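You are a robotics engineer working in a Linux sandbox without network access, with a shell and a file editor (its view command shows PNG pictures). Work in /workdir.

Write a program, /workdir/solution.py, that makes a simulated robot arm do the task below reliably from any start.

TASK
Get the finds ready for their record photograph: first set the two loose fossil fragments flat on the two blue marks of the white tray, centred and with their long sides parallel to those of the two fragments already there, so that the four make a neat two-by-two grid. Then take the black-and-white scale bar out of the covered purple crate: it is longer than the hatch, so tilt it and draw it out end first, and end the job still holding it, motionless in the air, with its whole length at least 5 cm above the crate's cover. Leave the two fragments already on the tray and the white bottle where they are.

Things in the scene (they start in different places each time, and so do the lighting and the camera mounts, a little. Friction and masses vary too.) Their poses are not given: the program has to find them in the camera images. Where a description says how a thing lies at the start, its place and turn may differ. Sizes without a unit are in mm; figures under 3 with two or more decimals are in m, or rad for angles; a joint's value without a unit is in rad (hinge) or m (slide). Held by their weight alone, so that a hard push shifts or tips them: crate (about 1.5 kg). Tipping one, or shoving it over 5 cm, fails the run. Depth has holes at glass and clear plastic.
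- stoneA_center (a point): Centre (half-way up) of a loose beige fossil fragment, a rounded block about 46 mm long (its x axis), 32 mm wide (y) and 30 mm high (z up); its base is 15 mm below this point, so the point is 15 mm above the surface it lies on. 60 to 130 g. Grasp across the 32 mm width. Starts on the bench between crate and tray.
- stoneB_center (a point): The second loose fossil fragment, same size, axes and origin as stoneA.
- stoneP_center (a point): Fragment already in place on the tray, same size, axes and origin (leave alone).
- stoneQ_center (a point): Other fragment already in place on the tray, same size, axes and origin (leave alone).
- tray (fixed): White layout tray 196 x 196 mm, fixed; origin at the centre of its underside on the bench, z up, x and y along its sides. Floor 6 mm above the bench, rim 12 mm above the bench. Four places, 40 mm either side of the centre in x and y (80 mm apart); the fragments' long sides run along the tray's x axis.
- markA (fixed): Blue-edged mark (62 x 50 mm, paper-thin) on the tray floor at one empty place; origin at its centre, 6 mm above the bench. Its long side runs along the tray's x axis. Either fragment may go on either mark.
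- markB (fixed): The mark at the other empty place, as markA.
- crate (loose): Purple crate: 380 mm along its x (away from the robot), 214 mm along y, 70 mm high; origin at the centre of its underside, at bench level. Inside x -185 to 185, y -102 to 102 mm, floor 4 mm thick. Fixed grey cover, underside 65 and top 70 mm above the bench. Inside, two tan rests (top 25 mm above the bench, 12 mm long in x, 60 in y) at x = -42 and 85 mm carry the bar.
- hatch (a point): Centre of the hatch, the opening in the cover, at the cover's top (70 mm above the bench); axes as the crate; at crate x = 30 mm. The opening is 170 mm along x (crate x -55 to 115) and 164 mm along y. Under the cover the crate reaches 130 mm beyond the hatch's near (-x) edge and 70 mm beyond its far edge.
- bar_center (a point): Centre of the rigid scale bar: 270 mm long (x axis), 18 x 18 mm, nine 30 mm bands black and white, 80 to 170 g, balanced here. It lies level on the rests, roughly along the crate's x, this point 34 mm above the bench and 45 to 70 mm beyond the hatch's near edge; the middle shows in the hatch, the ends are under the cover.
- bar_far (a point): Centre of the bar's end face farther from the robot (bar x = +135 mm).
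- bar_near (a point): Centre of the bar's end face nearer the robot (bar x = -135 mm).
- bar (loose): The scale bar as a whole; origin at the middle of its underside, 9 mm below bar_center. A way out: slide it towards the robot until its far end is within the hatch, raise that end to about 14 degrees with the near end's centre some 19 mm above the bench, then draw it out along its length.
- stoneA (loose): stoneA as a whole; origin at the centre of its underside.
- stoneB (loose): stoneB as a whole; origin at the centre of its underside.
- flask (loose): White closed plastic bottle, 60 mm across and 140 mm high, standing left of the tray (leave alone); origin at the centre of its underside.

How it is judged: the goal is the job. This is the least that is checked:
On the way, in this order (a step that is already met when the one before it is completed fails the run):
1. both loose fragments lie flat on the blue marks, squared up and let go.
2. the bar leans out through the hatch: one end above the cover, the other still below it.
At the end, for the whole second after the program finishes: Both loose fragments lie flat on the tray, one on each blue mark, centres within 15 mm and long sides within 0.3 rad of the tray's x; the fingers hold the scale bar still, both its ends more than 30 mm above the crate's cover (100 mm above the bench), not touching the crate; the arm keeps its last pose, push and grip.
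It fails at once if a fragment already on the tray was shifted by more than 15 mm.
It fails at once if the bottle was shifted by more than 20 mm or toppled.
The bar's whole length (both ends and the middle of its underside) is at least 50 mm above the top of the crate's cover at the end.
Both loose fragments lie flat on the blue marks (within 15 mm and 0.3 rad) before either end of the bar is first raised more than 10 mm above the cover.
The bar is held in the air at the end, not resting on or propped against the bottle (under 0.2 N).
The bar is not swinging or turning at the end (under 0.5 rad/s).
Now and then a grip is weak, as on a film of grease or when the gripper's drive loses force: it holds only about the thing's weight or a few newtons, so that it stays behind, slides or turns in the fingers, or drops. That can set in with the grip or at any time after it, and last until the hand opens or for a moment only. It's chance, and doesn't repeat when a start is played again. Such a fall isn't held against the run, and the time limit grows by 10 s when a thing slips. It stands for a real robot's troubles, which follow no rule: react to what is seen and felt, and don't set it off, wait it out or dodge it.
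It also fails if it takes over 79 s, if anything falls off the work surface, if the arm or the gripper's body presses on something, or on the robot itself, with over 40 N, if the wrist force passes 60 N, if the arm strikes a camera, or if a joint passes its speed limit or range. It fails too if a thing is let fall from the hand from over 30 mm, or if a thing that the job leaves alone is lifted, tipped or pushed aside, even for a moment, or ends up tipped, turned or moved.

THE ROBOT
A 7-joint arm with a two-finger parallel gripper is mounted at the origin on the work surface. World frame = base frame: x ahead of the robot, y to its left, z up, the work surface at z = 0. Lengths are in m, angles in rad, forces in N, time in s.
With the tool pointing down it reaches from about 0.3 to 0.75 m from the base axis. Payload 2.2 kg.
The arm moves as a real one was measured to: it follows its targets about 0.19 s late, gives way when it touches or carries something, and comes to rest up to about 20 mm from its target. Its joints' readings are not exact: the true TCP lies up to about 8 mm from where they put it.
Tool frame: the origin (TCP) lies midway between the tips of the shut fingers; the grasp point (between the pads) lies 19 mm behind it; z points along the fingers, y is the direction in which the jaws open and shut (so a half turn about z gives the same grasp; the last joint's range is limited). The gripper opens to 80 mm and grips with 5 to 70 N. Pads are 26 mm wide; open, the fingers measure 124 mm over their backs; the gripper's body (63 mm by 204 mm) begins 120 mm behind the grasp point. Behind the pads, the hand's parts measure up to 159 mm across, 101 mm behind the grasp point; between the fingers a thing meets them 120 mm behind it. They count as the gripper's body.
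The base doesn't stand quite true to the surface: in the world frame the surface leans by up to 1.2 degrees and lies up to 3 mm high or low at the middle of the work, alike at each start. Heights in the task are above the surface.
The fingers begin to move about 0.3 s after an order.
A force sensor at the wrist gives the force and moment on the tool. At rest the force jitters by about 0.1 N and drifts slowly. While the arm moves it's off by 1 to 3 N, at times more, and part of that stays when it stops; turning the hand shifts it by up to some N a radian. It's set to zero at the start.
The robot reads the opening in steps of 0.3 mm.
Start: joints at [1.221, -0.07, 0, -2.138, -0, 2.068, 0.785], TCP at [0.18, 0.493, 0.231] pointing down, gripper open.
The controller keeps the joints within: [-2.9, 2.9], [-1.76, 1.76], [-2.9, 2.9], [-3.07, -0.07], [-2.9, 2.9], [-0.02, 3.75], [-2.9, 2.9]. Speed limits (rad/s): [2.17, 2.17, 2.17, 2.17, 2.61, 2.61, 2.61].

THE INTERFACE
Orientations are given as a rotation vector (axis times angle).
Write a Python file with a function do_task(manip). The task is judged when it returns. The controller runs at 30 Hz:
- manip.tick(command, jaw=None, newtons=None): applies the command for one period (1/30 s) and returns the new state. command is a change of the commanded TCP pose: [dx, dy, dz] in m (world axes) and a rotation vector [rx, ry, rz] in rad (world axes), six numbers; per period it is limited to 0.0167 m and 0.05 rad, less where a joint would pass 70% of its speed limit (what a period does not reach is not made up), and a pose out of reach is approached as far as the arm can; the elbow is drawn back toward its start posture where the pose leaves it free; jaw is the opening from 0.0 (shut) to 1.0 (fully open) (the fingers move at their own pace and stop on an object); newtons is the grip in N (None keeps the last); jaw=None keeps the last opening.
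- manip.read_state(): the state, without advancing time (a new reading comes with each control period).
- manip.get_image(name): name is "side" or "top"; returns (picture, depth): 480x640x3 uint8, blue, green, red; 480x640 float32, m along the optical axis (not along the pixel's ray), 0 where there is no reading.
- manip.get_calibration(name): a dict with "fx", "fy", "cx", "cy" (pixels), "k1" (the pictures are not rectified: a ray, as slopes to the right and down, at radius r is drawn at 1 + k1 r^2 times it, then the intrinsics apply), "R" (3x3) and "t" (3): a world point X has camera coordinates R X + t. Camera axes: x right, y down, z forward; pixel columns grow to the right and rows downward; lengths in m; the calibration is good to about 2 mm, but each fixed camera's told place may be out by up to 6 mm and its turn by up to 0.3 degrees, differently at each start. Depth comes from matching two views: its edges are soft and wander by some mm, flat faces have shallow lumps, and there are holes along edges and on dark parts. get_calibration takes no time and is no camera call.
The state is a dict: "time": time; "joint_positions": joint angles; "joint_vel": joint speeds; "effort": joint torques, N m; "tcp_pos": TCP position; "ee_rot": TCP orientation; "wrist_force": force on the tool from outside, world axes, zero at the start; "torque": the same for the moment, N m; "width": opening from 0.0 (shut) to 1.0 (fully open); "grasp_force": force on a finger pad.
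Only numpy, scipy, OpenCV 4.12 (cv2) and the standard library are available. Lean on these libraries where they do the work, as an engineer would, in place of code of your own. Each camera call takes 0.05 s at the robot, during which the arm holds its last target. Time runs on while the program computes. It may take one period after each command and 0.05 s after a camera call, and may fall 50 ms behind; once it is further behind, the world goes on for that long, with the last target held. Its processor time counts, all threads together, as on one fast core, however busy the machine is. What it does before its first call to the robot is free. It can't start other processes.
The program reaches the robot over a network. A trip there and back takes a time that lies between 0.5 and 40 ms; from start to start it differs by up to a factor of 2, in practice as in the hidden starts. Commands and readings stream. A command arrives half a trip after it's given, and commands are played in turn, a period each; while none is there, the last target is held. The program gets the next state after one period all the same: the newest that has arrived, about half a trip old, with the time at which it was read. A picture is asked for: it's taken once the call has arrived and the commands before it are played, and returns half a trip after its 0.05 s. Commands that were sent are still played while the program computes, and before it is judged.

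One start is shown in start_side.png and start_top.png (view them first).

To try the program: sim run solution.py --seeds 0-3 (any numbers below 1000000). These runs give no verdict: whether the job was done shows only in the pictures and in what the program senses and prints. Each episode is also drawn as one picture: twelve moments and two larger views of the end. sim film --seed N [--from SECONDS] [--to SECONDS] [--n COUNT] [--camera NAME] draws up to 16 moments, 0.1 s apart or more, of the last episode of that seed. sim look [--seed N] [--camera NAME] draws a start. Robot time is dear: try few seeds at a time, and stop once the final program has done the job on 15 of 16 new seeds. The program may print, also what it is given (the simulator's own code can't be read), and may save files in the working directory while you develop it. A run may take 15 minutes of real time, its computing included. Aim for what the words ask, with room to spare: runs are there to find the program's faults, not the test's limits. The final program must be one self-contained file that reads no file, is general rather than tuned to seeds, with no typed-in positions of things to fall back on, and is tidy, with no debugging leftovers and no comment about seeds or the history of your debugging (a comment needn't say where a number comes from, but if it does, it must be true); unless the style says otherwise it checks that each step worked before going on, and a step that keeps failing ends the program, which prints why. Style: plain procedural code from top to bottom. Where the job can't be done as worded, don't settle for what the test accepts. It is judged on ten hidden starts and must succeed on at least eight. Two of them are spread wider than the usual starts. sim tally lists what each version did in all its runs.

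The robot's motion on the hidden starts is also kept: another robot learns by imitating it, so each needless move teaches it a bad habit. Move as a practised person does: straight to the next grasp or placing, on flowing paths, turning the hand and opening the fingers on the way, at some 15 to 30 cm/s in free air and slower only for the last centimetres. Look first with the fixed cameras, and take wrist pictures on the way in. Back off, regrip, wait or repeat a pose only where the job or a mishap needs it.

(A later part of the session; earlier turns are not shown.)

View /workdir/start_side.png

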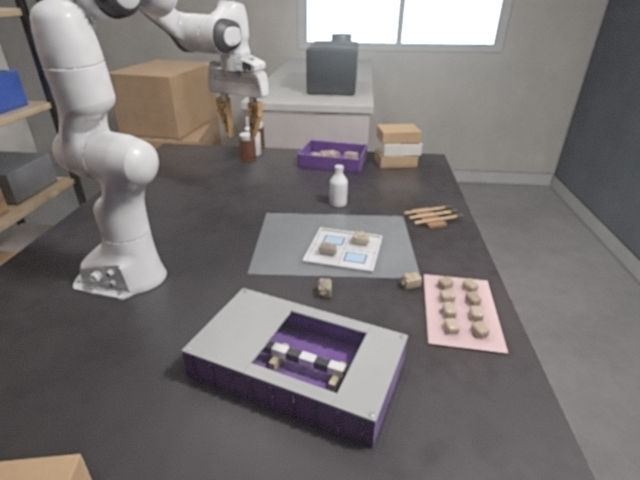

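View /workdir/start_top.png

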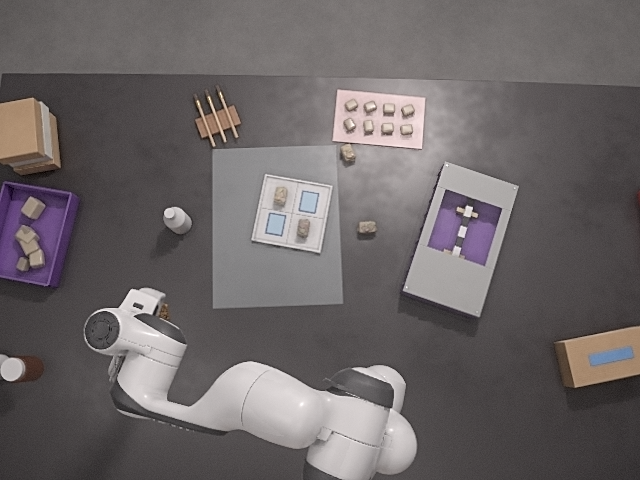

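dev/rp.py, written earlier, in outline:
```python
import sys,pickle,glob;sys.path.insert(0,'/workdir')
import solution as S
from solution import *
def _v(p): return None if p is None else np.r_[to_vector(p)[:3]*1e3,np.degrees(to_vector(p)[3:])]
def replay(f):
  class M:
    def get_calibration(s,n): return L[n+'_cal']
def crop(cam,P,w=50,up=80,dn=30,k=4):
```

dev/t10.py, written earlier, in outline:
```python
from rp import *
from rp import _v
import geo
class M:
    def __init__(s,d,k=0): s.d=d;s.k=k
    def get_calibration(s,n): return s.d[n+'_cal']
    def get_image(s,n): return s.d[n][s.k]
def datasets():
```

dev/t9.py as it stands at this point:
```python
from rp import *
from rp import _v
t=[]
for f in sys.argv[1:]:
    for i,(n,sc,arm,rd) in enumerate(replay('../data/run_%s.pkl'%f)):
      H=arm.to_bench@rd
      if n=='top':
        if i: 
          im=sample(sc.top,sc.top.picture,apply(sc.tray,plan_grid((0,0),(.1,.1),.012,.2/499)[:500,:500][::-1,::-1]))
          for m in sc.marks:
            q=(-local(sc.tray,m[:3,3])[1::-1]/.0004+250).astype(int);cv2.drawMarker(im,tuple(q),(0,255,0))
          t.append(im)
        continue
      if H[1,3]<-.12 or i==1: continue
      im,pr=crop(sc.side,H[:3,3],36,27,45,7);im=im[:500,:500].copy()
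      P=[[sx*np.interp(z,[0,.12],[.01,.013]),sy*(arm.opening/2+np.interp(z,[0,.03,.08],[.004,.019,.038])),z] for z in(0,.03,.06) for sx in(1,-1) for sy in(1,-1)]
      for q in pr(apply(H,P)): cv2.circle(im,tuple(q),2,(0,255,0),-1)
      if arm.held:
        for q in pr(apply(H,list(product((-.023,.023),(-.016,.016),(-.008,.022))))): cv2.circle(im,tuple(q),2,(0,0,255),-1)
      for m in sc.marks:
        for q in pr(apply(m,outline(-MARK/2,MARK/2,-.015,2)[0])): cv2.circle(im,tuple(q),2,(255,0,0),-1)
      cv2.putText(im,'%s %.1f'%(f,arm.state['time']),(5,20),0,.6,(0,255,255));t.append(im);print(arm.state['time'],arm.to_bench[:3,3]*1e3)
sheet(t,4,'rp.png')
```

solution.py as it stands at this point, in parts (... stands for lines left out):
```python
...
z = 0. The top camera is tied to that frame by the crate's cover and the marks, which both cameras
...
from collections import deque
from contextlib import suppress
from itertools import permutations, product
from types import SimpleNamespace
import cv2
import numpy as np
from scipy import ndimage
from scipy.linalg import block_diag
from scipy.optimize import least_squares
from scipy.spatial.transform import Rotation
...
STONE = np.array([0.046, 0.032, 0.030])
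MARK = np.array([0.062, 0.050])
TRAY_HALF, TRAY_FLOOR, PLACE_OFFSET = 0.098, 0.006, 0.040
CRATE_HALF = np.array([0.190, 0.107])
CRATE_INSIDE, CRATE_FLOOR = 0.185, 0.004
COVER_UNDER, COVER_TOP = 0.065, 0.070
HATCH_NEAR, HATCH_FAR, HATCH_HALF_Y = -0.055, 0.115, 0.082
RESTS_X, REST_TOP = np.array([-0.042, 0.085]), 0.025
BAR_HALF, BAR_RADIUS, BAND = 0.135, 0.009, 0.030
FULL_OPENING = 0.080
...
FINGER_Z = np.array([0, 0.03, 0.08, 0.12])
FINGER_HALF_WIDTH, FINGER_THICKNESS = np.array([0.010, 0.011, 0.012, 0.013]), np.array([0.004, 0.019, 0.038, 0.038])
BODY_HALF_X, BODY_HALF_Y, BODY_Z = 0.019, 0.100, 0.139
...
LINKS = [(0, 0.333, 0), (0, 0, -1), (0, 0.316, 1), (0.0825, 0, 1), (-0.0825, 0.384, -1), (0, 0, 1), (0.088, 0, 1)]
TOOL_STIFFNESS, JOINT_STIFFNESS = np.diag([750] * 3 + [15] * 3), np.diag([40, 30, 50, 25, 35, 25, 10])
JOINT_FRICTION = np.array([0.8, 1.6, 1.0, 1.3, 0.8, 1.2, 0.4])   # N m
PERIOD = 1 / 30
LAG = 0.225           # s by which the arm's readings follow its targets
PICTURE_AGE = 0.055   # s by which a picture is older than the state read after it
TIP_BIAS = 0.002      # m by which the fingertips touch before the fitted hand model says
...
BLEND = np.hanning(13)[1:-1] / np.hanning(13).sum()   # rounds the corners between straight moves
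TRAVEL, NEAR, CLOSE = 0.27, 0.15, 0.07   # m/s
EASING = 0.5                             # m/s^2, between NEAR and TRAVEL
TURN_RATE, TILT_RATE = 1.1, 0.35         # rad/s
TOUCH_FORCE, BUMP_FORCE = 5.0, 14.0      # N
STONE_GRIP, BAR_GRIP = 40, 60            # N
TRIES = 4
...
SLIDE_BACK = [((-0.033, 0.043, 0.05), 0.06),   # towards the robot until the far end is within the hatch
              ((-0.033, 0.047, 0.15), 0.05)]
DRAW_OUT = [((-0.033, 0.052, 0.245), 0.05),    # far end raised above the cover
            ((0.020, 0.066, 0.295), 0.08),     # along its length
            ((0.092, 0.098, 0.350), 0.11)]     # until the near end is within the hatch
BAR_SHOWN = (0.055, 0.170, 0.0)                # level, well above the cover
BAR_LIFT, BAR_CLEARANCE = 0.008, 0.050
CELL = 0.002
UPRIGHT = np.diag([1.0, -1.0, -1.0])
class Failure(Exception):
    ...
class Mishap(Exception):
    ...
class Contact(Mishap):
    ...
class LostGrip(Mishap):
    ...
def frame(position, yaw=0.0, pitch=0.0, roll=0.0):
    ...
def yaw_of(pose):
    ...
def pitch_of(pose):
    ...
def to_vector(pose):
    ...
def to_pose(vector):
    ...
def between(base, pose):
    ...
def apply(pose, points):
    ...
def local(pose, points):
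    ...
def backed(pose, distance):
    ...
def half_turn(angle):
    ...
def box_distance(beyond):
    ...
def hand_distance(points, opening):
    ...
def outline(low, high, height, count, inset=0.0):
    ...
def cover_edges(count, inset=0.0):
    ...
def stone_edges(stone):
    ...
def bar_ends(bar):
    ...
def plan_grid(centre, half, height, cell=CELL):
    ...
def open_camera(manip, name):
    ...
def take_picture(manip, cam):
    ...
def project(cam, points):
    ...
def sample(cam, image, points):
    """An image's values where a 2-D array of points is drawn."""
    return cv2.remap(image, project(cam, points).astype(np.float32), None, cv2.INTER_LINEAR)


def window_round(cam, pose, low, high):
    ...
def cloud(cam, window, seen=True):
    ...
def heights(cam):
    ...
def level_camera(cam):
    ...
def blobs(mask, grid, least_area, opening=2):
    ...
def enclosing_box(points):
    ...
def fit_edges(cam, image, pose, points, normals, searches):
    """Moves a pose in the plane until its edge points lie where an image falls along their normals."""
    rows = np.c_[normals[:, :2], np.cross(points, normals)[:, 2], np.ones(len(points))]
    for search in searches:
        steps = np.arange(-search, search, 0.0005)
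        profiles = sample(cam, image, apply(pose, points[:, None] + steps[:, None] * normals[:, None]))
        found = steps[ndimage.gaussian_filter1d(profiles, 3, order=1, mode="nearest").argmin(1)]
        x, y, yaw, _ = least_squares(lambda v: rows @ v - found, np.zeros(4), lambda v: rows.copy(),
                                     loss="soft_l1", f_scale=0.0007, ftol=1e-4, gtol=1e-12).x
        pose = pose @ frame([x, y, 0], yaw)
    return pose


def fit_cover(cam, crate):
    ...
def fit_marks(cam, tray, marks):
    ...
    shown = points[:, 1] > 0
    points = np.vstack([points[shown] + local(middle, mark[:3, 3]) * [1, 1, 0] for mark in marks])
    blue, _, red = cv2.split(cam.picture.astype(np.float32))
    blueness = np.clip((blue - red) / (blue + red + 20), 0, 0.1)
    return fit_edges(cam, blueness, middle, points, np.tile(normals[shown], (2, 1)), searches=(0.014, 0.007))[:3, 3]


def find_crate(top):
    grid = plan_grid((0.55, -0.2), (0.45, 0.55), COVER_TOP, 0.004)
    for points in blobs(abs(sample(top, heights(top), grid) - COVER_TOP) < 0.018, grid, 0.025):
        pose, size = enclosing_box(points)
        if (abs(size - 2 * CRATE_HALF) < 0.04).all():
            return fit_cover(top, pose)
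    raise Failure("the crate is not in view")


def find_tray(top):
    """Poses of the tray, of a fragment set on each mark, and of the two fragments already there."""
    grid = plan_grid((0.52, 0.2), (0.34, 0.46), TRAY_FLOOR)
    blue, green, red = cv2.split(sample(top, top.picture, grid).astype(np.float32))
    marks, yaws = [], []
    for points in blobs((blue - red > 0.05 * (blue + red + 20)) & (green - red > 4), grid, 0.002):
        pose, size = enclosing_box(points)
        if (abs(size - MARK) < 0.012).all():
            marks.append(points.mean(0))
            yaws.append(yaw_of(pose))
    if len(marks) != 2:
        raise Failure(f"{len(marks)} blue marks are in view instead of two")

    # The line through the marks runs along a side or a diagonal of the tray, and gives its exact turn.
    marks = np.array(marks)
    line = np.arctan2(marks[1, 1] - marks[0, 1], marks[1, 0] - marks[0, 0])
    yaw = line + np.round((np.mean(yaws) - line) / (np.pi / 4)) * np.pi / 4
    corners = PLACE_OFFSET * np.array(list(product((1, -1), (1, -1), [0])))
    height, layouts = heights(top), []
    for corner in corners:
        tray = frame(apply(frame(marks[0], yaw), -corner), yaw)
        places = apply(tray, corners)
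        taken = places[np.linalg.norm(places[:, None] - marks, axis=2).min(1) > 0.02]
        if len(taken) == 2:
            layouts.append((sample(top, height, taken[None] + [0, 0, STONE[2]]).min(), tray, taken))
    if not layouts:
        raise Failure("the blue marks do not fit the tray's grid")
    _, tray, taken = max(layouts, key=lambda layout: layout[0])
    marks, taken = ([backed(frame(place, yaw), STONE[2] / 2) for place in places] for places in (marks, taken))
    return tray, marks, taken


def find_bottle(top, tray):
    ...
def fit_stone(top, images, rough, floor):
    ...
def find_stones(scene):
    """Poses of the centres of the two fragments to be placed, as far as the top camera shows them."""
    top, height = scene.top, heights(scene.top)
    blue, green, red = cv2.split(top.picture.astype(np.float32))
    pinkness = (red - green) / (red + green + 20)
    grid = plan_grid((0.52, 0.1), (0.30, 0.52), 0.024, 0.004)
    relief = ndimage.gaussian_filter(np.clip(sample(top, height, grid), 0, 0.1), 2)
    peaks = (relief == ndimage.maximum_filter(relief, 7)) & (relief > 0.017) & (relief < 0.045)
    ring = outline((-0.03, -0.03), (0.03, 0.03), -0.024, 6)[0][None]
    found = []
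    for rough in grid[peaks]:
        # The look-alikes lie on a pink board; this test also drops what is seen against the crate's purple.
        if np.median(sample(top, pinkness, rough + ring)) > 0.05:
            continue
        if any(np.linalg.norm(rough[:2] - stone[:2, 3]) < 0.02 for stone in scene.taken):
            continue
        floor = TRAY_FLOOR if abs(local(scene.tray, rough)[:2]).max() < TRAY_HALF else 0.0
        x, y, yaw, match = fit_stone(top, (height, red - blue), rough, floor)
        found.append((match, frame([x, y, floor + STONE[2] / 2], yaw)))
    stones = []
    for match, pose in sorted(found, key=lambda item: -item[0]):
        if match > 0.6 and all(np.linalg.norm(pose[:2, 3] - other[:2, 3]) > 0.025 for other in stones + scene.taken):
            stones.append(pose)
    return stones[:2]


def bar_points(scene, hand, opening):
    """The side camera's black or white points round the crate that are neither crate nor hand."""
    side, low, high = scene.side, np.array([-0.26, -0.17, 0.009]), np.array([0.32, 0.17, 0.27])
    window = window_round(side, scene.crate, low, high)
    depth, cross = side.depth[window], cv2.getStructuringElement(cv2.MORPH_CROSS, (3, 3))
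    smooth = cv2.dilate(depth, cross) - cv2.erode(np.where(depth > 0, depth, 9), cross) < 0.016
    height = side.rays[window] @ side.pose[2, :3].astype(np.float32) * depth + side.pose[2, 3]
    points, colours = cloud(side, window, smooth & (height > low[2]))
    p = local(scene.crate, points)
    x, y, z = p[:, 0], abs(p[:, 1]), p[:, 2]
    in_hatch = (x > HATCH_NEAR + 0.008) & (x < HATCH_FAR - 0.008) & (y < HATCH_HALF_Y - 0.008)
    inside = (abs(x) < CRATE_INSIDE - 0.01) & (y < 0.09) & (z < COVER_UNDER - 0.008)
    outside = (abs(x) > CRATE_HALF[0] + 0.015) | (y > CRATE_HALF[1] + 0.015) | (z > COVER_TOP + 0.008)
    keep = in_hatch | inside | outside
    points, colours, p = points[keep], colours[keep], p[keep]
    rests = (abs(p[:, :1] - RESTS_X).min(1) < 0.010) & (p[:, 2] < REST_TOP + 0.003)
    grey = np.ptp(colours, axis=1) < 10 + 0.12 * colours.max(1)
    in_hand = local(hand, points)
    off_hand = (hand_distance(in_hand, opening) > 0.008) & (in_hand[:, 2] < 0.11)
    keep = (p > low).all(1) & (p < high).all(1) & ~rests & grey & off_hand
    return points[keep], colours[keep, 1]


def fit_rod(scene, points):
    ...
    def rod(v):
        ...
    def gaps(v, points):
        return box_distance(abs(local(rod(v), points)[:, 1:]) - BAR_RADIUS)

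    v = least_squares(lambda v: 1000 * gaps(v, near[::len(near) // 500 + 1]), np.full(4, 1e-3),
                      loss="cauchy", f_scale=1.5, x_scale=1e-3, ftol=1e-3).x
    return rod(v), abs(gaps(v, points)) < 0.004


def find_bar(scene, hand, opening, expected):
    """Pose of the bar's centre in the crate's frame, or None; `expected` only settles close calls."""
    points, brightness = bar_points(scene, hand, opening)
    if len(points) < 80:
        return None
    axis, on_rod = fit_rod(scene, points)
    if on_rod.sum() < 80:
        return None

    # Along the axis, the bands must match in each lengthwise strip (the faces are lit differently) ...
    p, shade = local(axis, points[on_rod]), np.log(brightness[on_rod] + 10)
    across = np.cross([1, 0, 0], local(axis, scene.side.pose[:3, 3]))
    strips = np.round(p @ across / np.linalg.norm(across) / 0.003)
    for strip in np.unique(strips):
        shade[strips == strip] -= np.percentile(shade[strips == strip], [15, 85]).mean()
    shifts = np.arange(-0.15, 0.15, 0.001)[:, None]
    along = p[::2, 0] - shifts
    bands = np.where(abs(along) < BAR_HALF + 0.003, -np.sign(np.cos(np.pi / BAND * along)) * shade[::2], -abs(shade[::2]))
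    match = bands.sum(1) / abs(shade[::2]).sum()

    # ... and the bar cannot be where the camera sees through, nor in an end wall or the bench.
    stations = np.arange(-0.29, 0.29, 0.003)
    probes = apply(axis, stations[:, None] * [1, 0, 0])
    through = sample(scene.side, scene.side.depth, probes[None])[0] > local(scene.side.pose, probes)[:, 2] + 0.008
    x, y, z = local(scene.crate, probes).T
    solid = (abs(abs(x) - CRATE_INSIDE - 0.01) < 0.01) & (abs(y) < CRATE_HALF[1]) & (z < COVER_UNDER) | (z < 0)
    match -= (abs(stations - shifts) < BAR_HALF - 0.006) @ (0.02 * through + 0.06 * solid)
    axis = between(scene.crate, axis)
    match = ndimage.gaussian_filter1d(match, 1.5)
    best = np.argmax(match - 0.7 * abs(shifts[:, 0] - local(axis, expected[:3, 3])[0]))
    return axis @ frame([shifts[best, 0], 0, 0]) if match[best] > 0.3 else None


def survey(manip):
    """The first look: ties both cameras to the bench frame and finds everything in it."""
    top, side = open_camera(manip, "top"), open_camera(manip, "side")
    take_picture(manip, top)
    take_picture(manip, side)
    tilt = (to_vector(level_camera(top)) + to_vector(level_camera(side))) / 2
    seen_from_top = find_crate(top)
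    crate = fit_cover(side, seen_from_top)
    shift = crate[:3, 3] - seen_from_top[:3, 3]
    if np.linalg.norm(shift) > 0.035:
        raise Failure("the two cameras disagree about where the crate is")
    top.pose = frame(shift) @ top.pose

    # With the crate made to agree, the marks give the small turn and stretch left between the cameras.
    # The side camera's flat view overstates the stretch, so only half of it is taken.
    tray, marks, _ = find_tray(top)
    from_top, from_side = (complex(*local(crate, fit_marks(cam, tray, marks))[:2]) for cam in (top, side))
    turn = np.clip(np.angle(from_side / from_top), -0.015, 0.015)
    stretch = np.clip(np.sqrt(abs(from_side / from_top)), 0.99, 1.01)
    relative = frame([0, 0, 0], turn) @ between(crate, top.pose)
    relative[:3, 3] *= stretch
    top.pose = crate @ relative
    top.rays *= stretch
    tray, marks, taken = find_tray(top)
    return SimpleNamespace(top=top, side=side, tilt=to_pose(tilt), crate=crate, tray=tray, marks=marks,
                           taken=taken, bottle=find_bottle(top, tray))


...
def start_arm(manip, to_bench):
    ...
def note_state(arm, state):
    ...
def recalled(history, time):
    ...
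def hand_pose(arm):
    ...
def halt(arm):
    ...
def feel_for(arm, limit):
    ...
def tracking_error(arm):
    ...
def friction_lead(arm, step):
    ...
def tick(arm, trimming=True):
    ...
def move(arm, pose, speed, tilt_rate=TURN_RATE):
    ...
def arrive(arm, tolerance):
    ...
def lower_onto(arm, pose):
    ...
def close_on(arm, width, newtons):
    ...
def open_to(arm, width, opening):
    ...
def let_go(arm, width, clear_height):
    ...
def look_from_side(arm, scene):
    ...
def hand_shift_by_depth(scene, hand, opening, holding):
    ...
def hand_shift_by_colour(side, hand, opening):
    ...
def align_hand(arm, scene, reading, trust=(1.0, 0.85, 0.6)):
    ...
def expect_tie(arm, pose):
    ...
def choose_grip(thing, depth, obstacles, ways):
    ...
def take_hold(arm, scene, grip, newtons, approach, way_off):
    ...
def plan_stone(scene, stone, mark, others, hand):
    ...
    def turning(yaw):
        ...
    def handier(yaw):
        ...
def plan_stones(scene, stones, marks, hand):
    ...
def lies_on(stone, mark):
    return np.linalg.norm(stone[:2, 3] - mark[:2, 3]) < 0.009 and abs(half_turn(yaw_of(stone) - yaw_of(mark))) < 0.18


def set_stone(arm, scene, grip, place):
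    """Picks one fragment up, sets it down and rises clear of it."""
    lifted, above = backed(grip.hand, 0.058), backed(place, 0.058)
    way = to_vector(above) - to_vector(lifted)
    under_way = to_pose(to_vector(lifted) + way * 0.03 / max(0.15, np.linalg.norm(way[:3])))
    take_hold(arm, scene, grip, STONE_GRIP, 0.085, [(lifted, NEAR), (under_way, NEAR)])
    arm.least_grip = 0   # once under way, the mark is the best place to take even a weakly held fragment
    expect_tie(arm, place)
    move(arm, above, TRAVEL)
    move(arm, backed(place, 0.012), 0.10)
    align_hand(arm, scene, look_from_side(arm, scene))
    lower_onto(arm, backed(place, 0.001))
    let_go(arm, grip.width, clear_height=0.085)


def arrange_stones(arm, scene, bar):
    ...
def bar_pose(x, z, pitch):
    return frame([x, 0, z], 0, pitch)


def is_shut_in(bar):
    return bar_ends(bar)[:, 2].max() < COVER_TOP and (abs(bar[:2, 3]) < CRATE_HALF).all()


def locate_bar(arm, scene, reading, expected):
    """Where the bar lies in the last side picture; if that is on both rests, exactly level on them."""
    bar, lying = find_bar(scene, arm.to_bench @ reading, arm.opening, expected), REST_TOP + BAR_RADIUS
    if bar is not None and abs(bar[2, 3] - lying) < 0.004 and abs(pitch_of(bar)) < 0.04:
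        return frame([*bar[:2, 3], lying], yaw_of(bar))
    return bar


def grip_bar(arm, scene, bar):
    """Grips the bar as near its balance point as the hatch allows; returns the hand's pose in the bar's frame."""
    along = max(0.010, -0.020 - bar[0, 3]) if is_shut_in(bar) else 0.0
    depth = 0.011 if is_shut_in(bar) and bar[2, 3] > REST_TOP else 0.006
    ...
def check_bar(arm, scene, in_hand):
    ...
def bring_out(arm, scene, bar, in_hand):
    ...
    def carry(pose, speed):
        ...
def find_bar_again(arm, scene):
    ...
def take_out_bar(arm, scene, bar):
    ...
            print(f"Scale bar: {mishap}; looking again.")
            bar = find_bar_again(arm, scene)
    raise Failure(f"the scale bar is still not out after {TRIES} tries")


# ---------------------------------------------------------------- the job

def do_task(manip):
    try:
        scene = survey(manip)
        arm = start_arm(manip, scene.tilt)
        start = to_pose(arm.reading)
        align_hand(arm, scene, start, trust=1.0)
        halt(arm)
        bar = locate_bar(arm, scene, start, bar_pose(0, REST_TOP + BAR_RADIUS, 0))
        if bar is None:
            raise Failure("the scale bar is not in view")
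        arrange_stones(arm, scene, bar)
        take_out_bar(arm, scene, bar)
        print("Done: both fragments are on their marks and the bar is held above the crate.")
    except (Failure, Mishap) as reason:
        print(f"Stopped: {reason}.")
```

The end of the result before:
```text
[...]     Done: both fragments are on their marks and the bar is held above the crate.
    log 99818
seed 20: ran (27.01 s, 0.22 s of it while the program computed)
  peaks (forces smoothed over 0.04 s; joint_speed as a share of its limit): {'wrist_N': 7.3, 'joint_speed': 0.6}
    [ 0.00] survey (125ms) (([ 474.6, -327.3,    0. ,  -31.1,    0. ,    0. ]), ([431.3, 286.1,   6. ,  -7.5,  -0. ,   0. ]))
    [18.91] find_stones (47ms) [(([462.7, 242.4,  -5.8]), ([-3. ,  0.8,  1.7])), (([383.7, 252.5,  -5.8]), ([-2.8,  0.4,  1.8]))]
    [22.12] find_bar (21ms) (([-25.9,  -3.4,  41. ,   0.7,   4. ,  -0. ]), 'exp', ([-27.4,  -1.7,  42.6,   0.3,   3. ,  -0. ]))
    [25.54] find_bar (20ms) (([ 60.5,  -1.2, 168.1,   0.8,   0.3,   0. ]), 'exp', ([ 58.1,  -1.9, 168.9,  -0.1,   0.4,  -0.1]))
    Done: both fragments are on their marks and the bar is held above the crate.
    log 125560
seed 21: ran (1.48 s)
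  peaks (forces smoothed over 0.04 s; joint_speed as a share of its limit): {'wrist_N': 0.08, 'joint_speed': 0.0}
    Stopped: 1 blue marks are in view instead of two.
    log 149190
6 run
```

```bash
cd /workdir/dev; cat > t11.py <<'E'
from rp import *
L=pickle.load(open('../data/run_149190.pkl','rb'))
cv2.imwrite('../pics/rp.png',np.hstack([cv2.resize(L['pics'][i][1][0],None,fx=1.5,fy=1.5) for i in(0,1)]))
E
python3 t11.py; cat > t12.py <<'E'
from rp import *
from rp import _v
for f in sys.argv[1:]:
    L=pickle.load(open('../data/run_%s.pkl'%f,'rb'));T=L['ticks'];g=np.array([t['st']['grasp_force'] for t in T])>8
    tops=[]
    for n,sc,arm,rd in replay('../data/run_%s.pkl'%f):
        if n=='top': tops.append(find_stones(sc))
    def hp(t):
        p=frame(t['st']['tcp_pos']);p[:3,:3]=Rotation.from_rotvec(t['st']['ee_rot']).as_matrix()@UPRIGHT;return t['to_bench']@p
    on=np.flatnonzero(g[1:]&~g[:-1])+1;off=np.flatnonzero(~g[1:]&g[:-1])
    for a,b in zip(on,off):
        h,p=hp(T[a]),hp(T[b]);s=min(tops[0],key=lambda s:np.linalg.norm(s[:2,3]-h[:2,3]));e=min(tops[-1],key=lambda s:np.linalg.norm(s[:2,3]-p[:2,3]));m=min(sc.marks,key=lambda s:np.linalg.norm(s[:2,3]-p[:2,3]))
        print(f,'pick at',_v(h)[[0,1,3]],'stone in hand',local(h,s[:3,3])[:2]*1e3,'| hand on mark',local(m,p[:3,3])*1e3,'| stone vs hand',local(p,e[:3,3])[:2]*1e3,'| final',local(m,e[:3,3])[:2]*1e3,'ties',T[a]['to_bench'][:3,3]*1e3,T[b]['to_bench'][:3,3]*1e3)
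E
python3 t12.py 118430 111445 69242 99818 125560 81877 101018 73916 106688
```

View /workdir/pics/rp.png

```text
118430 pick at [544.3  88.9 -24.4] stone in hand [ 2.4 -1.2] | hand on mark [ 1.8 -0.9 -4.5] | stone vs hand [ 6.5 -2. ] | final [ 8.2 -3. ] ties [-9.2  4.3  2.3] [-15.    5.9   3.3]
118430 pick at [677.8 -12.3  27.7] stone in hand [-0.5 -2.4] | hand on mark [ 1.4 -1.4 -7. ] | stone vs hand [2.1 2. ] | final [3.5 0.6] ties [-8.6  6.7 -0.3] [-16.5   3.1  -1.6]
111445 pick at [598.4 103.3 -21.1] stone in hand [ 2.2 -1.2] | hand on mark [ 0.7 -1.6 -4.3] | stone vs hand [ 5.4 -0.4] | final [ 6.1 -2. ] ties [-4.4  1.1  0.7] [-7.2  2.5 -4.8]
111445 pick at [518.6  88.   85.3] stone in hand [-1.6  1.9] | hand on mark [ 2.8  0.7 -4.8] | stone vs hand [-3.1 -1. ] | final [-0.4 -0.3] ties [-7.7  1.4  0.1] [-7.4  1.2 -2.1]
69242 pick at [429.  -25.3  -8.2] stone in hand [0.7 0.4] | hand on mark [-1.  -2.4 -7.7] | stone vs hand [1.1 0.7] | final [ 0.1 -1.7] ties [-2.8  5.5  1.4] [-4.3  7.6 -1.3]
69242 pick at [514.7 -32.  -80.3] stone in hand [ 2.  -3.1] | hand on mark [ 1.1 -4.3 -4.7] | stone vs hand [6.  1.8] | final [ 7.1 -2.4] ties [-3.3  7.   0.5] [-5.3  7.6 -0.2]
99818 pick at [483.8  52.3 110. ] stone in hand [-1.1 -0.3] | hand on mark [-0.7  3.4 -4.6] | stone vs hand [-4.1  0.4] | final [-4.9  3.8] ties [-1.2  1.4  3.1] [-4.7  1.9  0.4]
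99818 pick at [531.2 -33.7  83.3] stone in hand [-1.8  2.7] | hand on mark [ 0.5 -2.4 -6.4] | stone vs hand [-0.6 -2.3] | final [-0.1 -4.7] ties [-1.4  2.8  2. ] [-3.2  3.   0.8]
125560 pick at [594.2 -34.   97.6] stone in hand [-2.1 -0.9] | hand on mark [ 0.9  1.3 -6.5] | stone vs hand [-3.9 -0.5] | final [-3.   0.8] ties [-0.9  1.  -0. ] [-4.7  0.7 -0.8]
125560 pick at [548.7  88.4  52.4] stone in hand [-3.  2.] | hand on mark [ 2.2  0.9 -4.8] | stone vs hand [-5.  -0.5] | final [-2.8  0.4] ties [-3.5  0.3  0.5] [-4.5 -1.   0.2]
81877 pick at [467.1  76.7  87.2] stone in hand [-0.3 -0.9] | hand on mark [-0.7  3.  -8.2] | stone vs hand [-4.6 -1.5] | final [-5.3  1.5] ties [-6.   0.5 -0.3] [-5.2  2.  -1.9]
81877 pick at [544.6  -5.7  65. ] stone in hand [0.3 1. ] | hand on mark [ 2.  -2.7 -5.4] | stone vs hand [ 1.1 -1.2] | final [ 3.1 -4. ] ties [-5.8  2.5  0.3] [-5.9  2.4  0.5]
101018 pick at [602.1 170.2  71.9] stone in hand [-2.3 -0.8] | hand on mark [ 0.3  0.7 -5.4] | stone vs hand [ 0.6 -3.1] | final [ 0.8 -2.5] ties [-4.3  7.5 -0.1] [-4.1  6.7 -1.7]
101018 pick at [550.4  93.2  67.4] stone in hand [-0.8 -0.5] | hand on mark [ 1.3  0.8 -7.9] | stone vs hand [ 3.1 -4. ] | final [ 4.4 -3.3] ties [-3.9  6.2  0.1] [-5.8  5.3 -0.2]
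73916 pick at [410.2 106.3  96.6] stone in hand [-0.7  0.3] | hand on mark [ 1.2  2.3 -8.2] | stone vs hand [ 6.  -4.5] | final [ 7.2 -2.2] ties [-4.2 -4.5  0.7] [-9.4 -2.9 -1.6]
73916 pick at [505.3 200.8 -35.8] stone in hand [ 1.6 -1.7] | hand on mark [ 0.3 -0.7 -6.3] | stone vs hand [ 1.2 -2.7] | final [ 1.5 -3.4] ties [-5.5 -4.6  0.7] [-8.1 -3.4 -1. ]
106688 pick at [470.2 124.1  60.2] stone in hand [-0.3 -0.6] | hand on mark [ 0.2  1.2 -6.5] | stone vs hand [-1.3  0.9] | final [-1.1  2.1] ties [-6.1  1.9  0.6] [-6.4  0.9  0.3]
106688 pick at [544.6  85.1  68.5] stone in hand [ 0.7 -0.6] | hand on mark [-1.6 -3.8 -6.2] | stone vs hand [1.2 1.3] | final [-0.4 -2.5] ties [-6.8  1.7  0.4] [-8.2  1.9  1.8]
```

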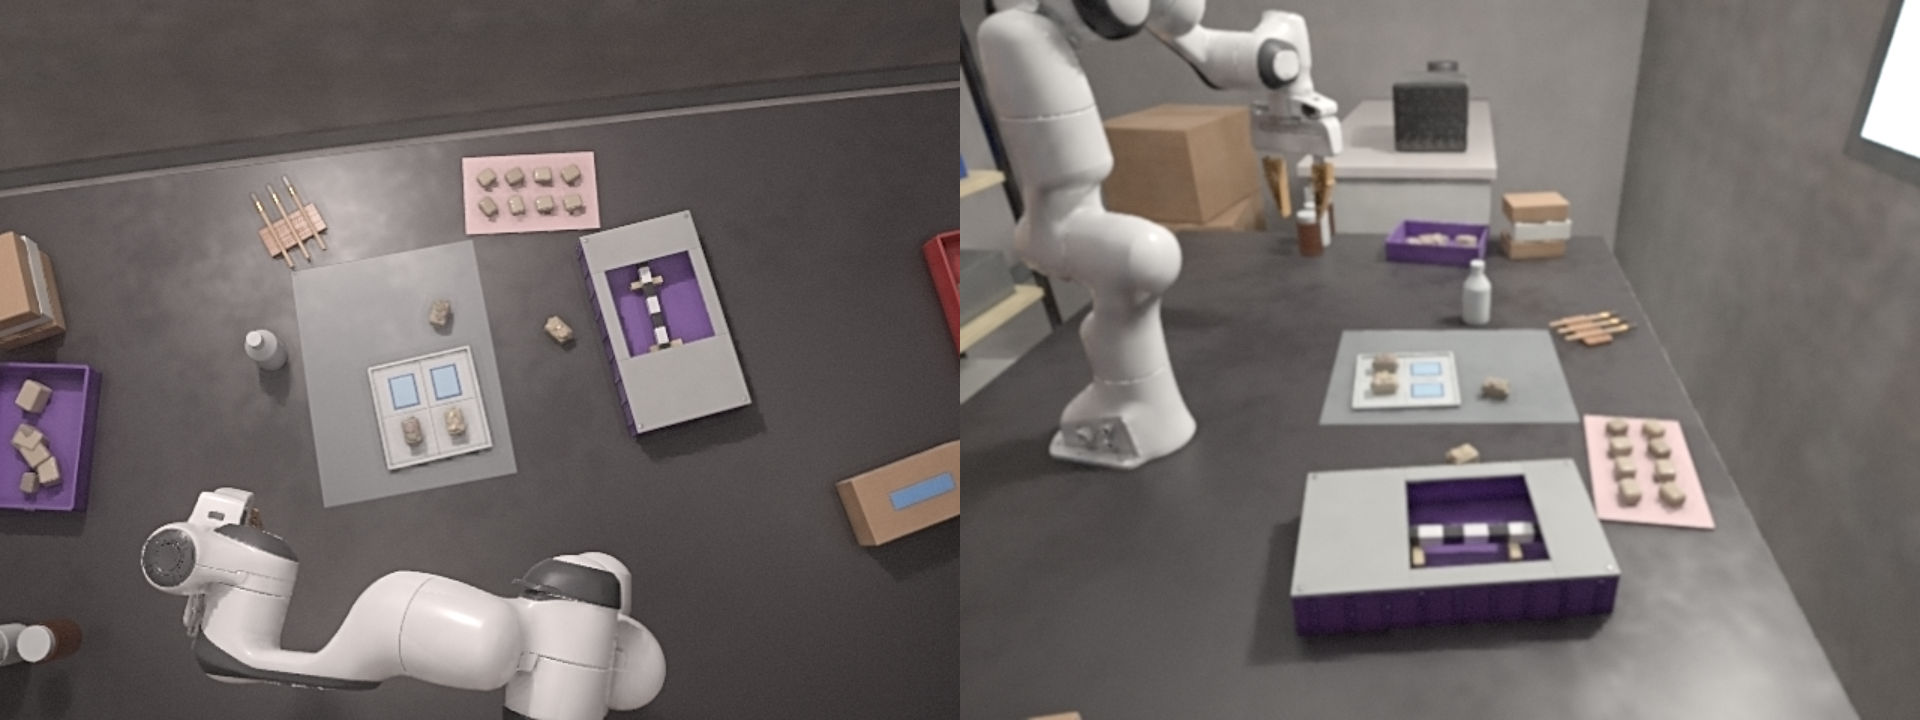

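```bash
cd /workdir/dev; cat > t13.py <<'E'
from t10 import *
t=[]
for name,d in datasets():
    m=M(d);top=open_camera(m,'top');take_picture(m,top);level_camera(top)
    grid = plan_grid((0.52, 0.2), (0.34, 0.46), TRAY_FLOOR)
    b,g,r=cv2.split(sample(top,top.picture,grid).astype(np.float32));B=(b-r)/(b+r+20);G=(g-r)/(g+r+20)
    sc=cv2.blur(np.minimum(B,2*G),(21,21));i,j=np.unravel_index(sc.argmax(),sc.shape)
    w=np.s_[max(i-70,0):i+70,max(j-70,0):j+70];c=np.s_[i-6:i+6,j-6:j+6];white=g[w]>np.percentile(g[w],75)
    print(name,'mark B %.3f G %.3f  white B %.3f G %.3f'%(np.median(B[c]),np.median(G[c]),np.median(B[w][white]),np.median(G[w][white])),g[c].mean().round(),g[w][white].mean().round())
    t.append(cv2.resize(cv2.applyColorMap(np.clip((np.minimum(B,2*G)+.05)/.25*255,0,255).astype(np.uint8),cv2.COLORMAP_TURBO),None,fx=.7,fy=.7))
sheet(t,6,'rp.png')
E
python3 t13.py
```

View /workdir/pics/rp.png

```text
122428.pkl mark B 0.072 G 0.043  white B -0.029 G -0.008 159.0 181.0
_74543.pkl mark B 0.068 G 0.036  white B -0.022 G -0.019 203.0 202.0
_91346.pkl mark B 0.066 G 0.038  white B -0.034 G -0.015 181.0 201.0
_97860.pkl mark B 0.070 G 0.039  white B -0.024 G -0.017 206.0 219.0
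_79248.pkl mark B 0.066 G 0.038  white B -0.029 G -0.014 196.0 212.0
122043.pkl mark B 0.071 G 0.037  white B -0.021 G -0.019 203.0 216.0
_75331.pkl mark B 0.069 G 0.038  white B -0.025 G -0.019 193.0 201.0
127762.pkl mark B 0.077 G 0.043  white B -0.016 G -0.013 206.0 219.0
_71690.pkl mark B 0.071 G 0.036  white B -0.018 G -0.019 194.0 207.0
109815.pkl mark B 0.072 G 0.043  white B -0.035 G -0.015 198.0 213.0
_74189.pkl mark B 0.070 G 0.040  white B -0.027 G -0.021 169.0 184.0
114804.pkl mark B 0.061 G 0.036  white B -0.032 G -0.024 207.0 210.0
101018.pkl mark B 0.062 G 0.035  white B -0.026 G -0.024 184.0 191.0
106688.pkl mark B 0.072 G 0.040  white B -0.016 G -0.016 199.0 210.0
111445.pkl mark B 0.073 G 0.037  white B -0.025 G -0.014 203.0 208.0
118430.pkl mark B 0.067 G 0.037  white B -0.021 G -0.016 185.0 203.0
125560.pkl mark B 0.078 G 0.039  white B -0.015 G -0.017 205.0 213.0
149190.pkl mark B 0.060 G 0.032  white B -0.017 G -0.014 197.0 199.0
_69242.pkl mark B 0.077 G 0.044  white B -0.022 G -0.010 180.0 193.0
_73916.pkl mark B 0.079 G 0.043  white B -0.018 G -0.016 185.0 202.0
_81877.pkl mark B 0.071 G 0.038  white B -0.020 G -0.018 194.0 202.0
_91346.pkl mark B 0.066 G 0.038  white B -0.034 G -0.015 181.0 201.0
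_99818.pkl mark B 0.067 G 0.036  white B -0.018 G -0.018 192.0 203.0
```

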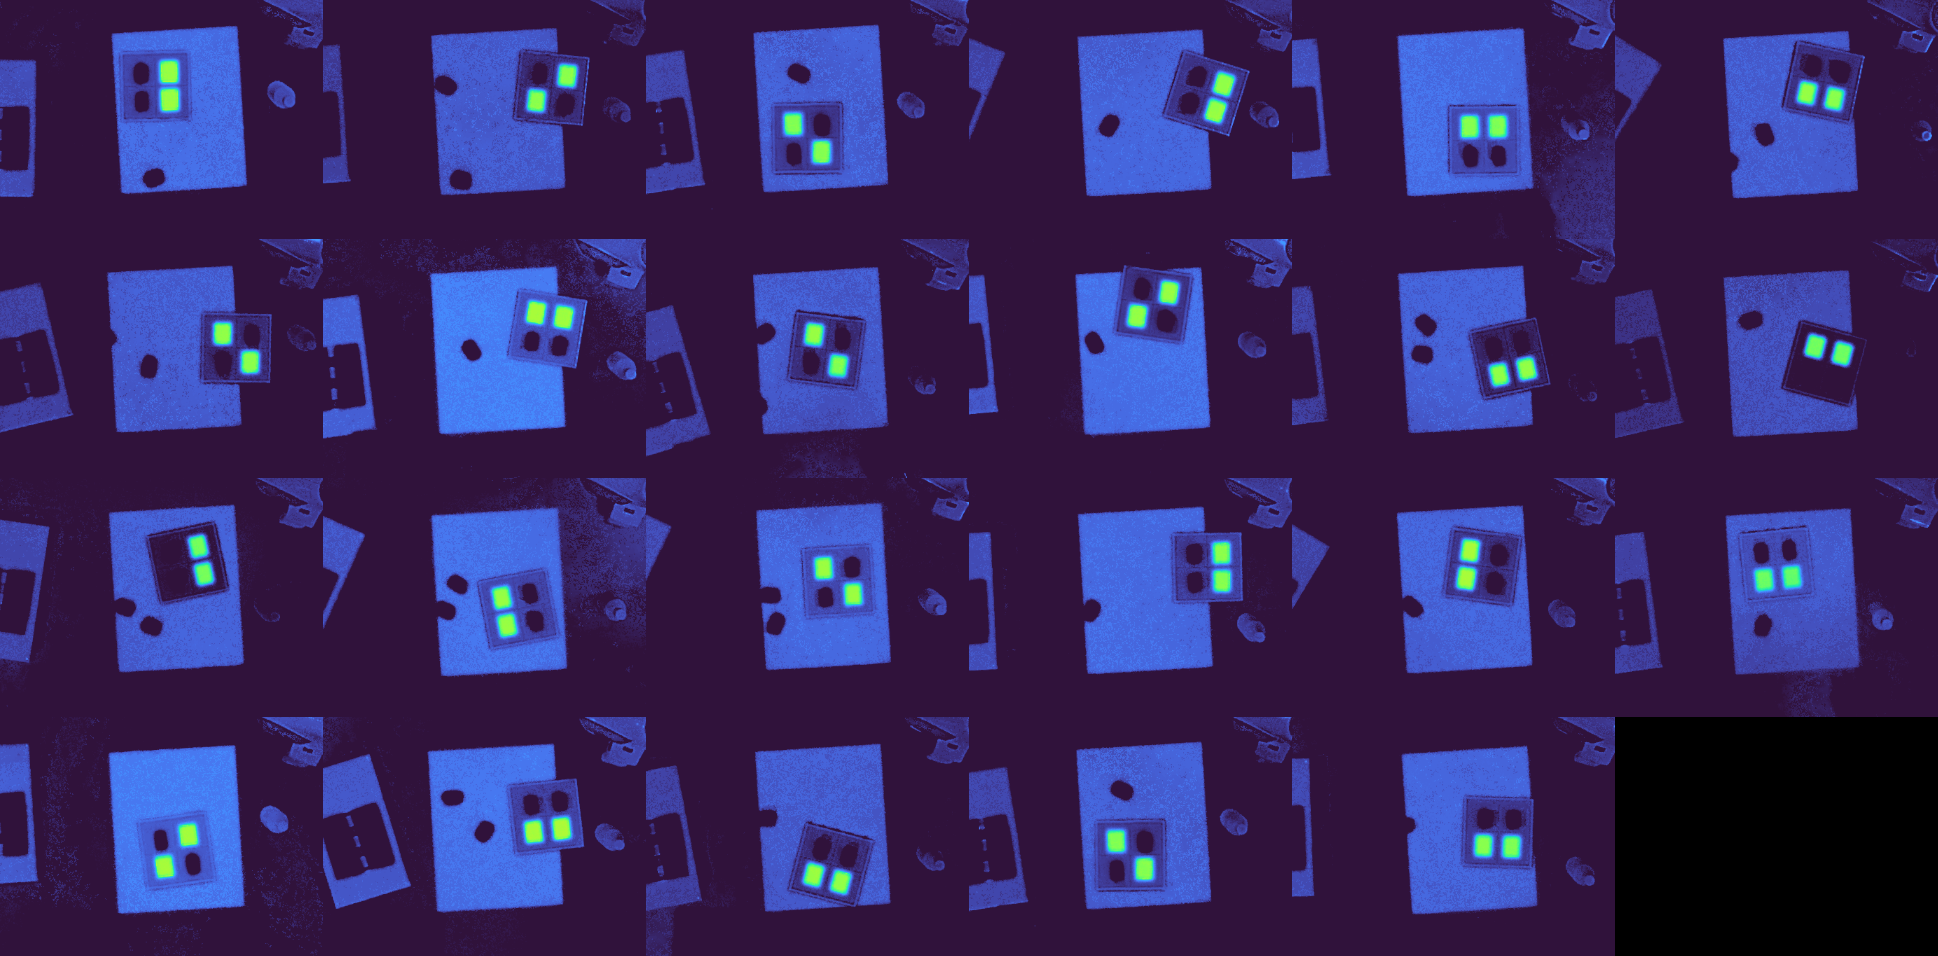

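```bash
cd /workdir; python3 - <<'E'
s=open('solution.py').read()
def rep(a,b):
    global s
    assert s.count(a)==1,(a,s.count(a));s=s.replace(a,b)
def between(a,b,new):
    global s
    i=s.index(a);j=s.index(b,i) if b else len(s);s=s[:i]+new+s[j:]
between("    blue, green, red = cv2.split(sample(top, top.picture, grid)","        pose, size = enclosing_box(points)\n        if (abs(size - MARK)",'''    blue, green, red = cv2.split(sample(top, top.picture, grid).astype(np.float32))
    sky_blue = np.minimum((blue - red) / (blue + red + 20), 2 * (green - red) / (green + red + 20))
    contrast = cv2.morphologyEx(cv2.blur(sky_blue.clip(-0.04), (3, 3)), cv2.MORPH_TOPHAT, np.ones((41, 41), np.uint8))
    marks, yaws = [], []
    for points in blobs(contrast > 0.55 * cv2.blur(contrast, (19, 19)).max(), grid, 0.002, opening=5):
''')
rep("(abs(size - MARK) < 0.012).all()","(abs(size - MARK) < 0.015).all()")
rep("astype(np.float32), None, cv2.INTER_LINEAR)","astype(np.float32), None, cv2.INTER_LINEAR,\n                     borderMode=cv2.BORDER_REPLICATE)")
between("        found = steps[ndimage","        pose = pose @ frame([x, y, 0], yaw)",'''        slopes = ndimage.gaussian_filter1d(profiles, 3, order=1, mode="nearest")
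        strong = slopes.min(1) <= 0.25 * np.median(slopes.min(1))
        a, b = rows[strong], steps[slopes[strong].argmin(1)]
        x, y, yaw, _ = least_squares(lambda v: a @ v - b, np.zeros(4), lambda v: a.copy(),
                                     loss="soft_l1", f_scale=0.0007, ftol=1e-4, gtol=1e-12).x
''')
rep("def bar_points(scene, hand, opening):","def bar_points(scene, hand, opening, breadth):")
rep("np.array([-0.26, -0.17, 0.009]), np.array([0.32, 0.17, 0.27])","np.array([-0.24, -breadth, 0.009]), np.array([0.32, breadth, 0.27])")
rep('''def find_bar(scene, hand, opening, expected):
    """Pose of the bar's centre in the crate's frame, or None; `expected` only settles close calls."""
    points, brightness = bar_points(scene, hand, opening)''','''def find_bar(scene, hand, opening, expected, breadth=0.1):
    """Pose of the bar's centre in the crate's frame, or None; `expected` only settles close calls."""
    points, brightness = bar_points(scene, hand, opening, breadth)''')
between("def locate_bar","    if bar is not None and abs(bar[2, 3] - lying)",'''def locate_bar(arm, scene, reading, expected):
    """Where the bar lies in the last side picture; if that is on both rests, exactly level on them."""
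    hand, lying = arm.to_bench @ reading, REST_TOP + BAR_RADIUS
    bar = find_bar(scene, hand, arm.opening, expected)
    if bar is None:
        bar = find_bar(scene, hand, arm.opening, expected, breadth=0.24)
''')
rep("    take_hold(arm, scene, grip, STONE_GRIP, 0.085, [(lifted, NEAR), (under_way, NEAR)])\n","""    gripped = take_hold(arm, scene, grip, STONE_GRIP, 0.085, [(lifted, NEAR), (under_way, NEAR)])
    place = place @ frame(local(grip.hand, gripped[:3, 3]) * [1, 0, 1])
""")
rep("""    lifted, above = backed(grip.hand, 0.058), backed(place, 0.058)
    way = to_vector(above) - to_vector(lifted)""","""    lifted = backed(grip.hand, CARRY_HEIGHT)
    way = to_vector(backed(place, CARRY_HEIGHT)) - to_vector(lifted)""")
rep("    move(arm, above, TRAVEL)","    move(arm, backed(place, CARRY_HEIGHT), TRAVEL)")
rep("TRIES = 4","CARRY_HEIGHT = 0.058                     # m, over the tray's floor and so clear of its fragments\nTRIES = 4")
rep("< 0.009 and abs(half_turn(yaw_of(stone) - yaw_of(mark))) < 0.18","< 0.010 and abs(half_turn(yaw_of(stone) - yaw_of(mark))) < 0.19")
between("def do_task",None,'''def get_ready(manip):
    """Looks until the scene, the hand and the bar are all found."""
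    for _ in range(TRIES):
        try:
            scene = survey(manip)
        except Failure as failure:
            reason = failure
            continue
        arm = start_arm(manip, scene.tilt)
        start = to_pose(arm.reading)
        align_hand(arm, scene, start, trust=1.0)
        halt(arm)
        bar = locate_bar(arm, scene, start, bar_pose(0, REST_TOP + BAR_RADIUS, 0))
        if bar is not None:
            return scene, arm, bar
        reason = "the scale bar is not in view"
    raise Failure(reason)


def do_task(manip):
    try:
        scene, arm, bar = get_ready(manip)
        arrange_stones(arm, scene, bar)
        take_out_bar(arm, scene, bar)
        print("Done: both fragments are on their marks and the bar is held above the crate.")
    except (Failure, Mishap) as reason:
        print(f"Stopped: {reason}.")
''')
open('solution.py','w').write(s)
E
cd dev; cat > t14.py <<'E'
from t10 import *
from t10 import _v
import inspect
def patch(name,*pairs):
    src=inspect.getsource(getattr(S,name))
    for a,b in pairs: assert a in src,a;src=src.replace(a,b)
    exec(src,S.__dict__)
S.G=G={}
patch('find_stones',("        if np.median(sample","        G.setdefault('c',[]).append((rough[0],np.median(sample(top, pinkness, rough + ring)),relief[(grid==rough).all(2)][0]))\n        if np.median(sample"),("    stones = []\n","    stones = [];G['m']=sorted([round(float(m),2) for m,_ in found])[::-1]\n"))
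patch('find_tray',("        if (abs(size","        G.setdefault('s',[]).append(size*1e3)\n        if (abs(size"))
patch('find_crate',("        if (abs(size","        G['cs']=size*1e3\n        if (abs(size"))
patch('find_bar',("    return axis @","    G['b']=match[best];return axis @"))
for name,d in datasets():
    G.clear();sc=S.survey(M(d));st=S.find_stones(sc);b=S.find_bar(sc,frame([.18,.49,.23]),.08,bar_pose(0,.034,0));c=np.array(G['c']);real=c[c[:,0]<.74];fake=c[c[:,0]>=.74]
    print(name,'crate',G['cs'],'marks',np.ravel(G['s'][-2:]).round(),len(G['s']),'pink real max %.3f fake min %.3f'%(real[:,1].max(),fake[:,1].min()),'relief',np.sort(real[:,2])*1e3,G['m'],'bar %.2f'%G['b'],_v(b)[:2])
E
python3 t14.py
```

```text
122428.pkl crate [380. 216.] marks [62. 48. 62. 50.] 4 pink real max 0.128 fake min 0.076 relief [25.1 31.6 31.9 32.3 34.1 35.9] [0.93, 0.93] bar 0.93 [-2.2 -0.6]
_74543.pkl crate [381.6 218.7] marks [60. 49. 60. 46.] 4 pink real max 0.129 fake min 0.081 relief [29.4 30.  31.3 32.3 34.8 36.2] [0.94, 0.92] bar 0.93 [ 2.8 -4.3]
_91346.pkl crate [379.4 218.4] marks [60. 48. 62. 50.] 4 pink real max 0.135 fake min 0.076 relief [29.8 33.2 34.9 35.4 36.3 38.5] [0.94, 0.93] bar 0.92 [-6.3  5.2]
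_97860.pkl crate [387.  218.4] marks [60. 50. 61. 50.] 4 pink real max 0.132 fake min 0.079 relief [26.5 27.4 30.7 33.3 34.9 38.1] [0.93, 0.92] bar 0.90 [8.8 5. ]
_79248.pkl crate [381.7 214.3] marks [60. 46. 60. 46.] 4 pink real max 0.124 fake min 0.078 relief [25.3 28.5 33.1 33.3 36.1] [0.94, 0.93] bar 0.92 [-8.1 -1.4]
122043.pkl crate [386.7 213.7] marks [60. 47. 59. 46.] 4 pink real max 0.130 fake min 0.080 relief [27.2 27.8 32.6 33.3 35.3] [0.94, 0.94] bar 0.92 [3.5 3.3]
_75331.pkl crate [375.6 219.5] marks [60. 46. 62. 46.] 4 pink real max 0.127 fake min 0.081 relief [26.1 26.4 34.2 35.5 35.7] [0.94, 0.93] bar 0.73 [ 5.2 -2. ]
127762.pkl crate [381.7 220.7] marks [61. 50. 62. 50.] 4 pink real max 0.136 fake min 0.073 relief [26.6 29.  32.  33.  33.  37.7] [0.95, 0.94] bar 0.93 [-7.6 -1.6]
_71690.pkl crate [379.7 218.7] marks [60. 48. 59. 47.] 4 pink real max 0.135 fake min 0.072 relief [27.2 28.1 33.4 34.8 37.1] [0.94, 0.93] bar 0.69 [-1.8  4.6]
109815.pkl crate [382.  216.1] marks [62. 49. 62. 49.] 4 pink real max 0.128 fake min 0.071 relief [26.7 27.  31.2 34.7 36.1 36.5] [0.94, 0.93] bar 0.94 [10.9 -0.7]
_74189.pkl crate [377.4 218.8] marks [59. 48. 59. 47.] 4 pink real max 0.119 fake min 0.082 relief [28.8 28.8 29.6 30.4 30.5 32.9 35.4] [0.94, 0.92] bar 0.92 [13.7  2. ]
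114804.pkl crate [378.8 218.3] marks [60. 47. 59. 47.] 4 pink real max 0.133 fake min 0.083 relief [28.8 31.1 31.5 35.1 35.7] [0.94, 0.92] bar 0.65 [8.1 5.2]
101018.pkl crate [386.4 215.7] marks [58. 45. 59. 46.] 4 pink real max 0.067 fake min 0.070 relief [30.7 30.9 31.3 31.9 34.  36.2] [0.94, 0.93] bar 0.93 [ 3.6 -3.6]
106688.pkl crate [385.4 218.7] marks [60. 47. 60. 48.] 4 pink real max 0.106 fake min 0.076 relief [24.8 27.3 33.9 35.5 35.6 36.4] [0.95, 0.94] bar 0.81 [-8.3  5.8]
111445.pkl crate [379.5 216.9] marks [60. 48. 60. 46.] 4 pink real max 0.118 fake min 0.077 relief [26.1 28.7 33.1 34.9 35.2] [0.95, 0.94] bar 0.85 [-4.5 -0.2]
118430.pkl crate [380.7 220.3] marks [60. 48. 58. 46.] 4 pink real max 0.109 fake min 0.075 relief [26.5 31.5 31.8 33.1 35.3 37.2] [0.92, 0.92] bar 0.93 [-1.  -1.9]
125560.pkl crate [383.2 215. ] marks [60. 47. 60. 48.] 4 pink real max 0.105 fake min 0.076 relief [26.4 29.8 32.4 32.6 33.8 37.7] [0.94, 0.92] bar 0.94 [-0.2 -3.9]
149190.pkl crate [382.8 223. ] marks [59. 48. 58. 48.] 4 pink real max 0.118 fake min 0.072 relief [25.  25.7 34.2 34.5 35.4] [0.95, 0.94] bar 0.93 [5.5 5.8]
_69242.pkl crate [378.1 221.7] marks [61. 49. 61. 49.] 4 pink real max 0.116 fake min 0.077 relief [27.1 29.2 31.8 35.4 37.3] [0.95, 0.94] bar 0.92 [12.9 -0.1]
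_73916.pkl crate [375.7 217.6] marks [62. 48. 60. 49.] 4 pink real max 0.112 fake min 0.073 relief [22.7 27.7 29.7 32.7 35.6] [0.95, 0.94] bar 0.91 [ 5.9 -3.8]
_81877.pkl crate [382.5 218.3] marks [61. 48. 60. 47.] 4 pink real max 0.096 fake min 0.060 relief [28.9 29.6 30.9 33.9 36. ] [0.93, 0.91] bar 0.90 [5.4 2.3]
_91346.pkl crate [379.4 218.4] marks [60. 48. 62. 50.] 4 pink real max 0.135 fake min 0.076 relief [29.8 33.2 34.9 35.5 36.2 38.5] [0.94, 0.93] bar 0.92 [-6.2  5.6]
_99818.pkl crate [377.3 215.6] marks [58. 48. 60. 48.] 4 pink real max 0.109 fake min 0.077 relief [26.4 28.9 31.9 32.4 33.9 34.1] [0.94, 0.92] bar 0.93 [-1.9  4.1]
```

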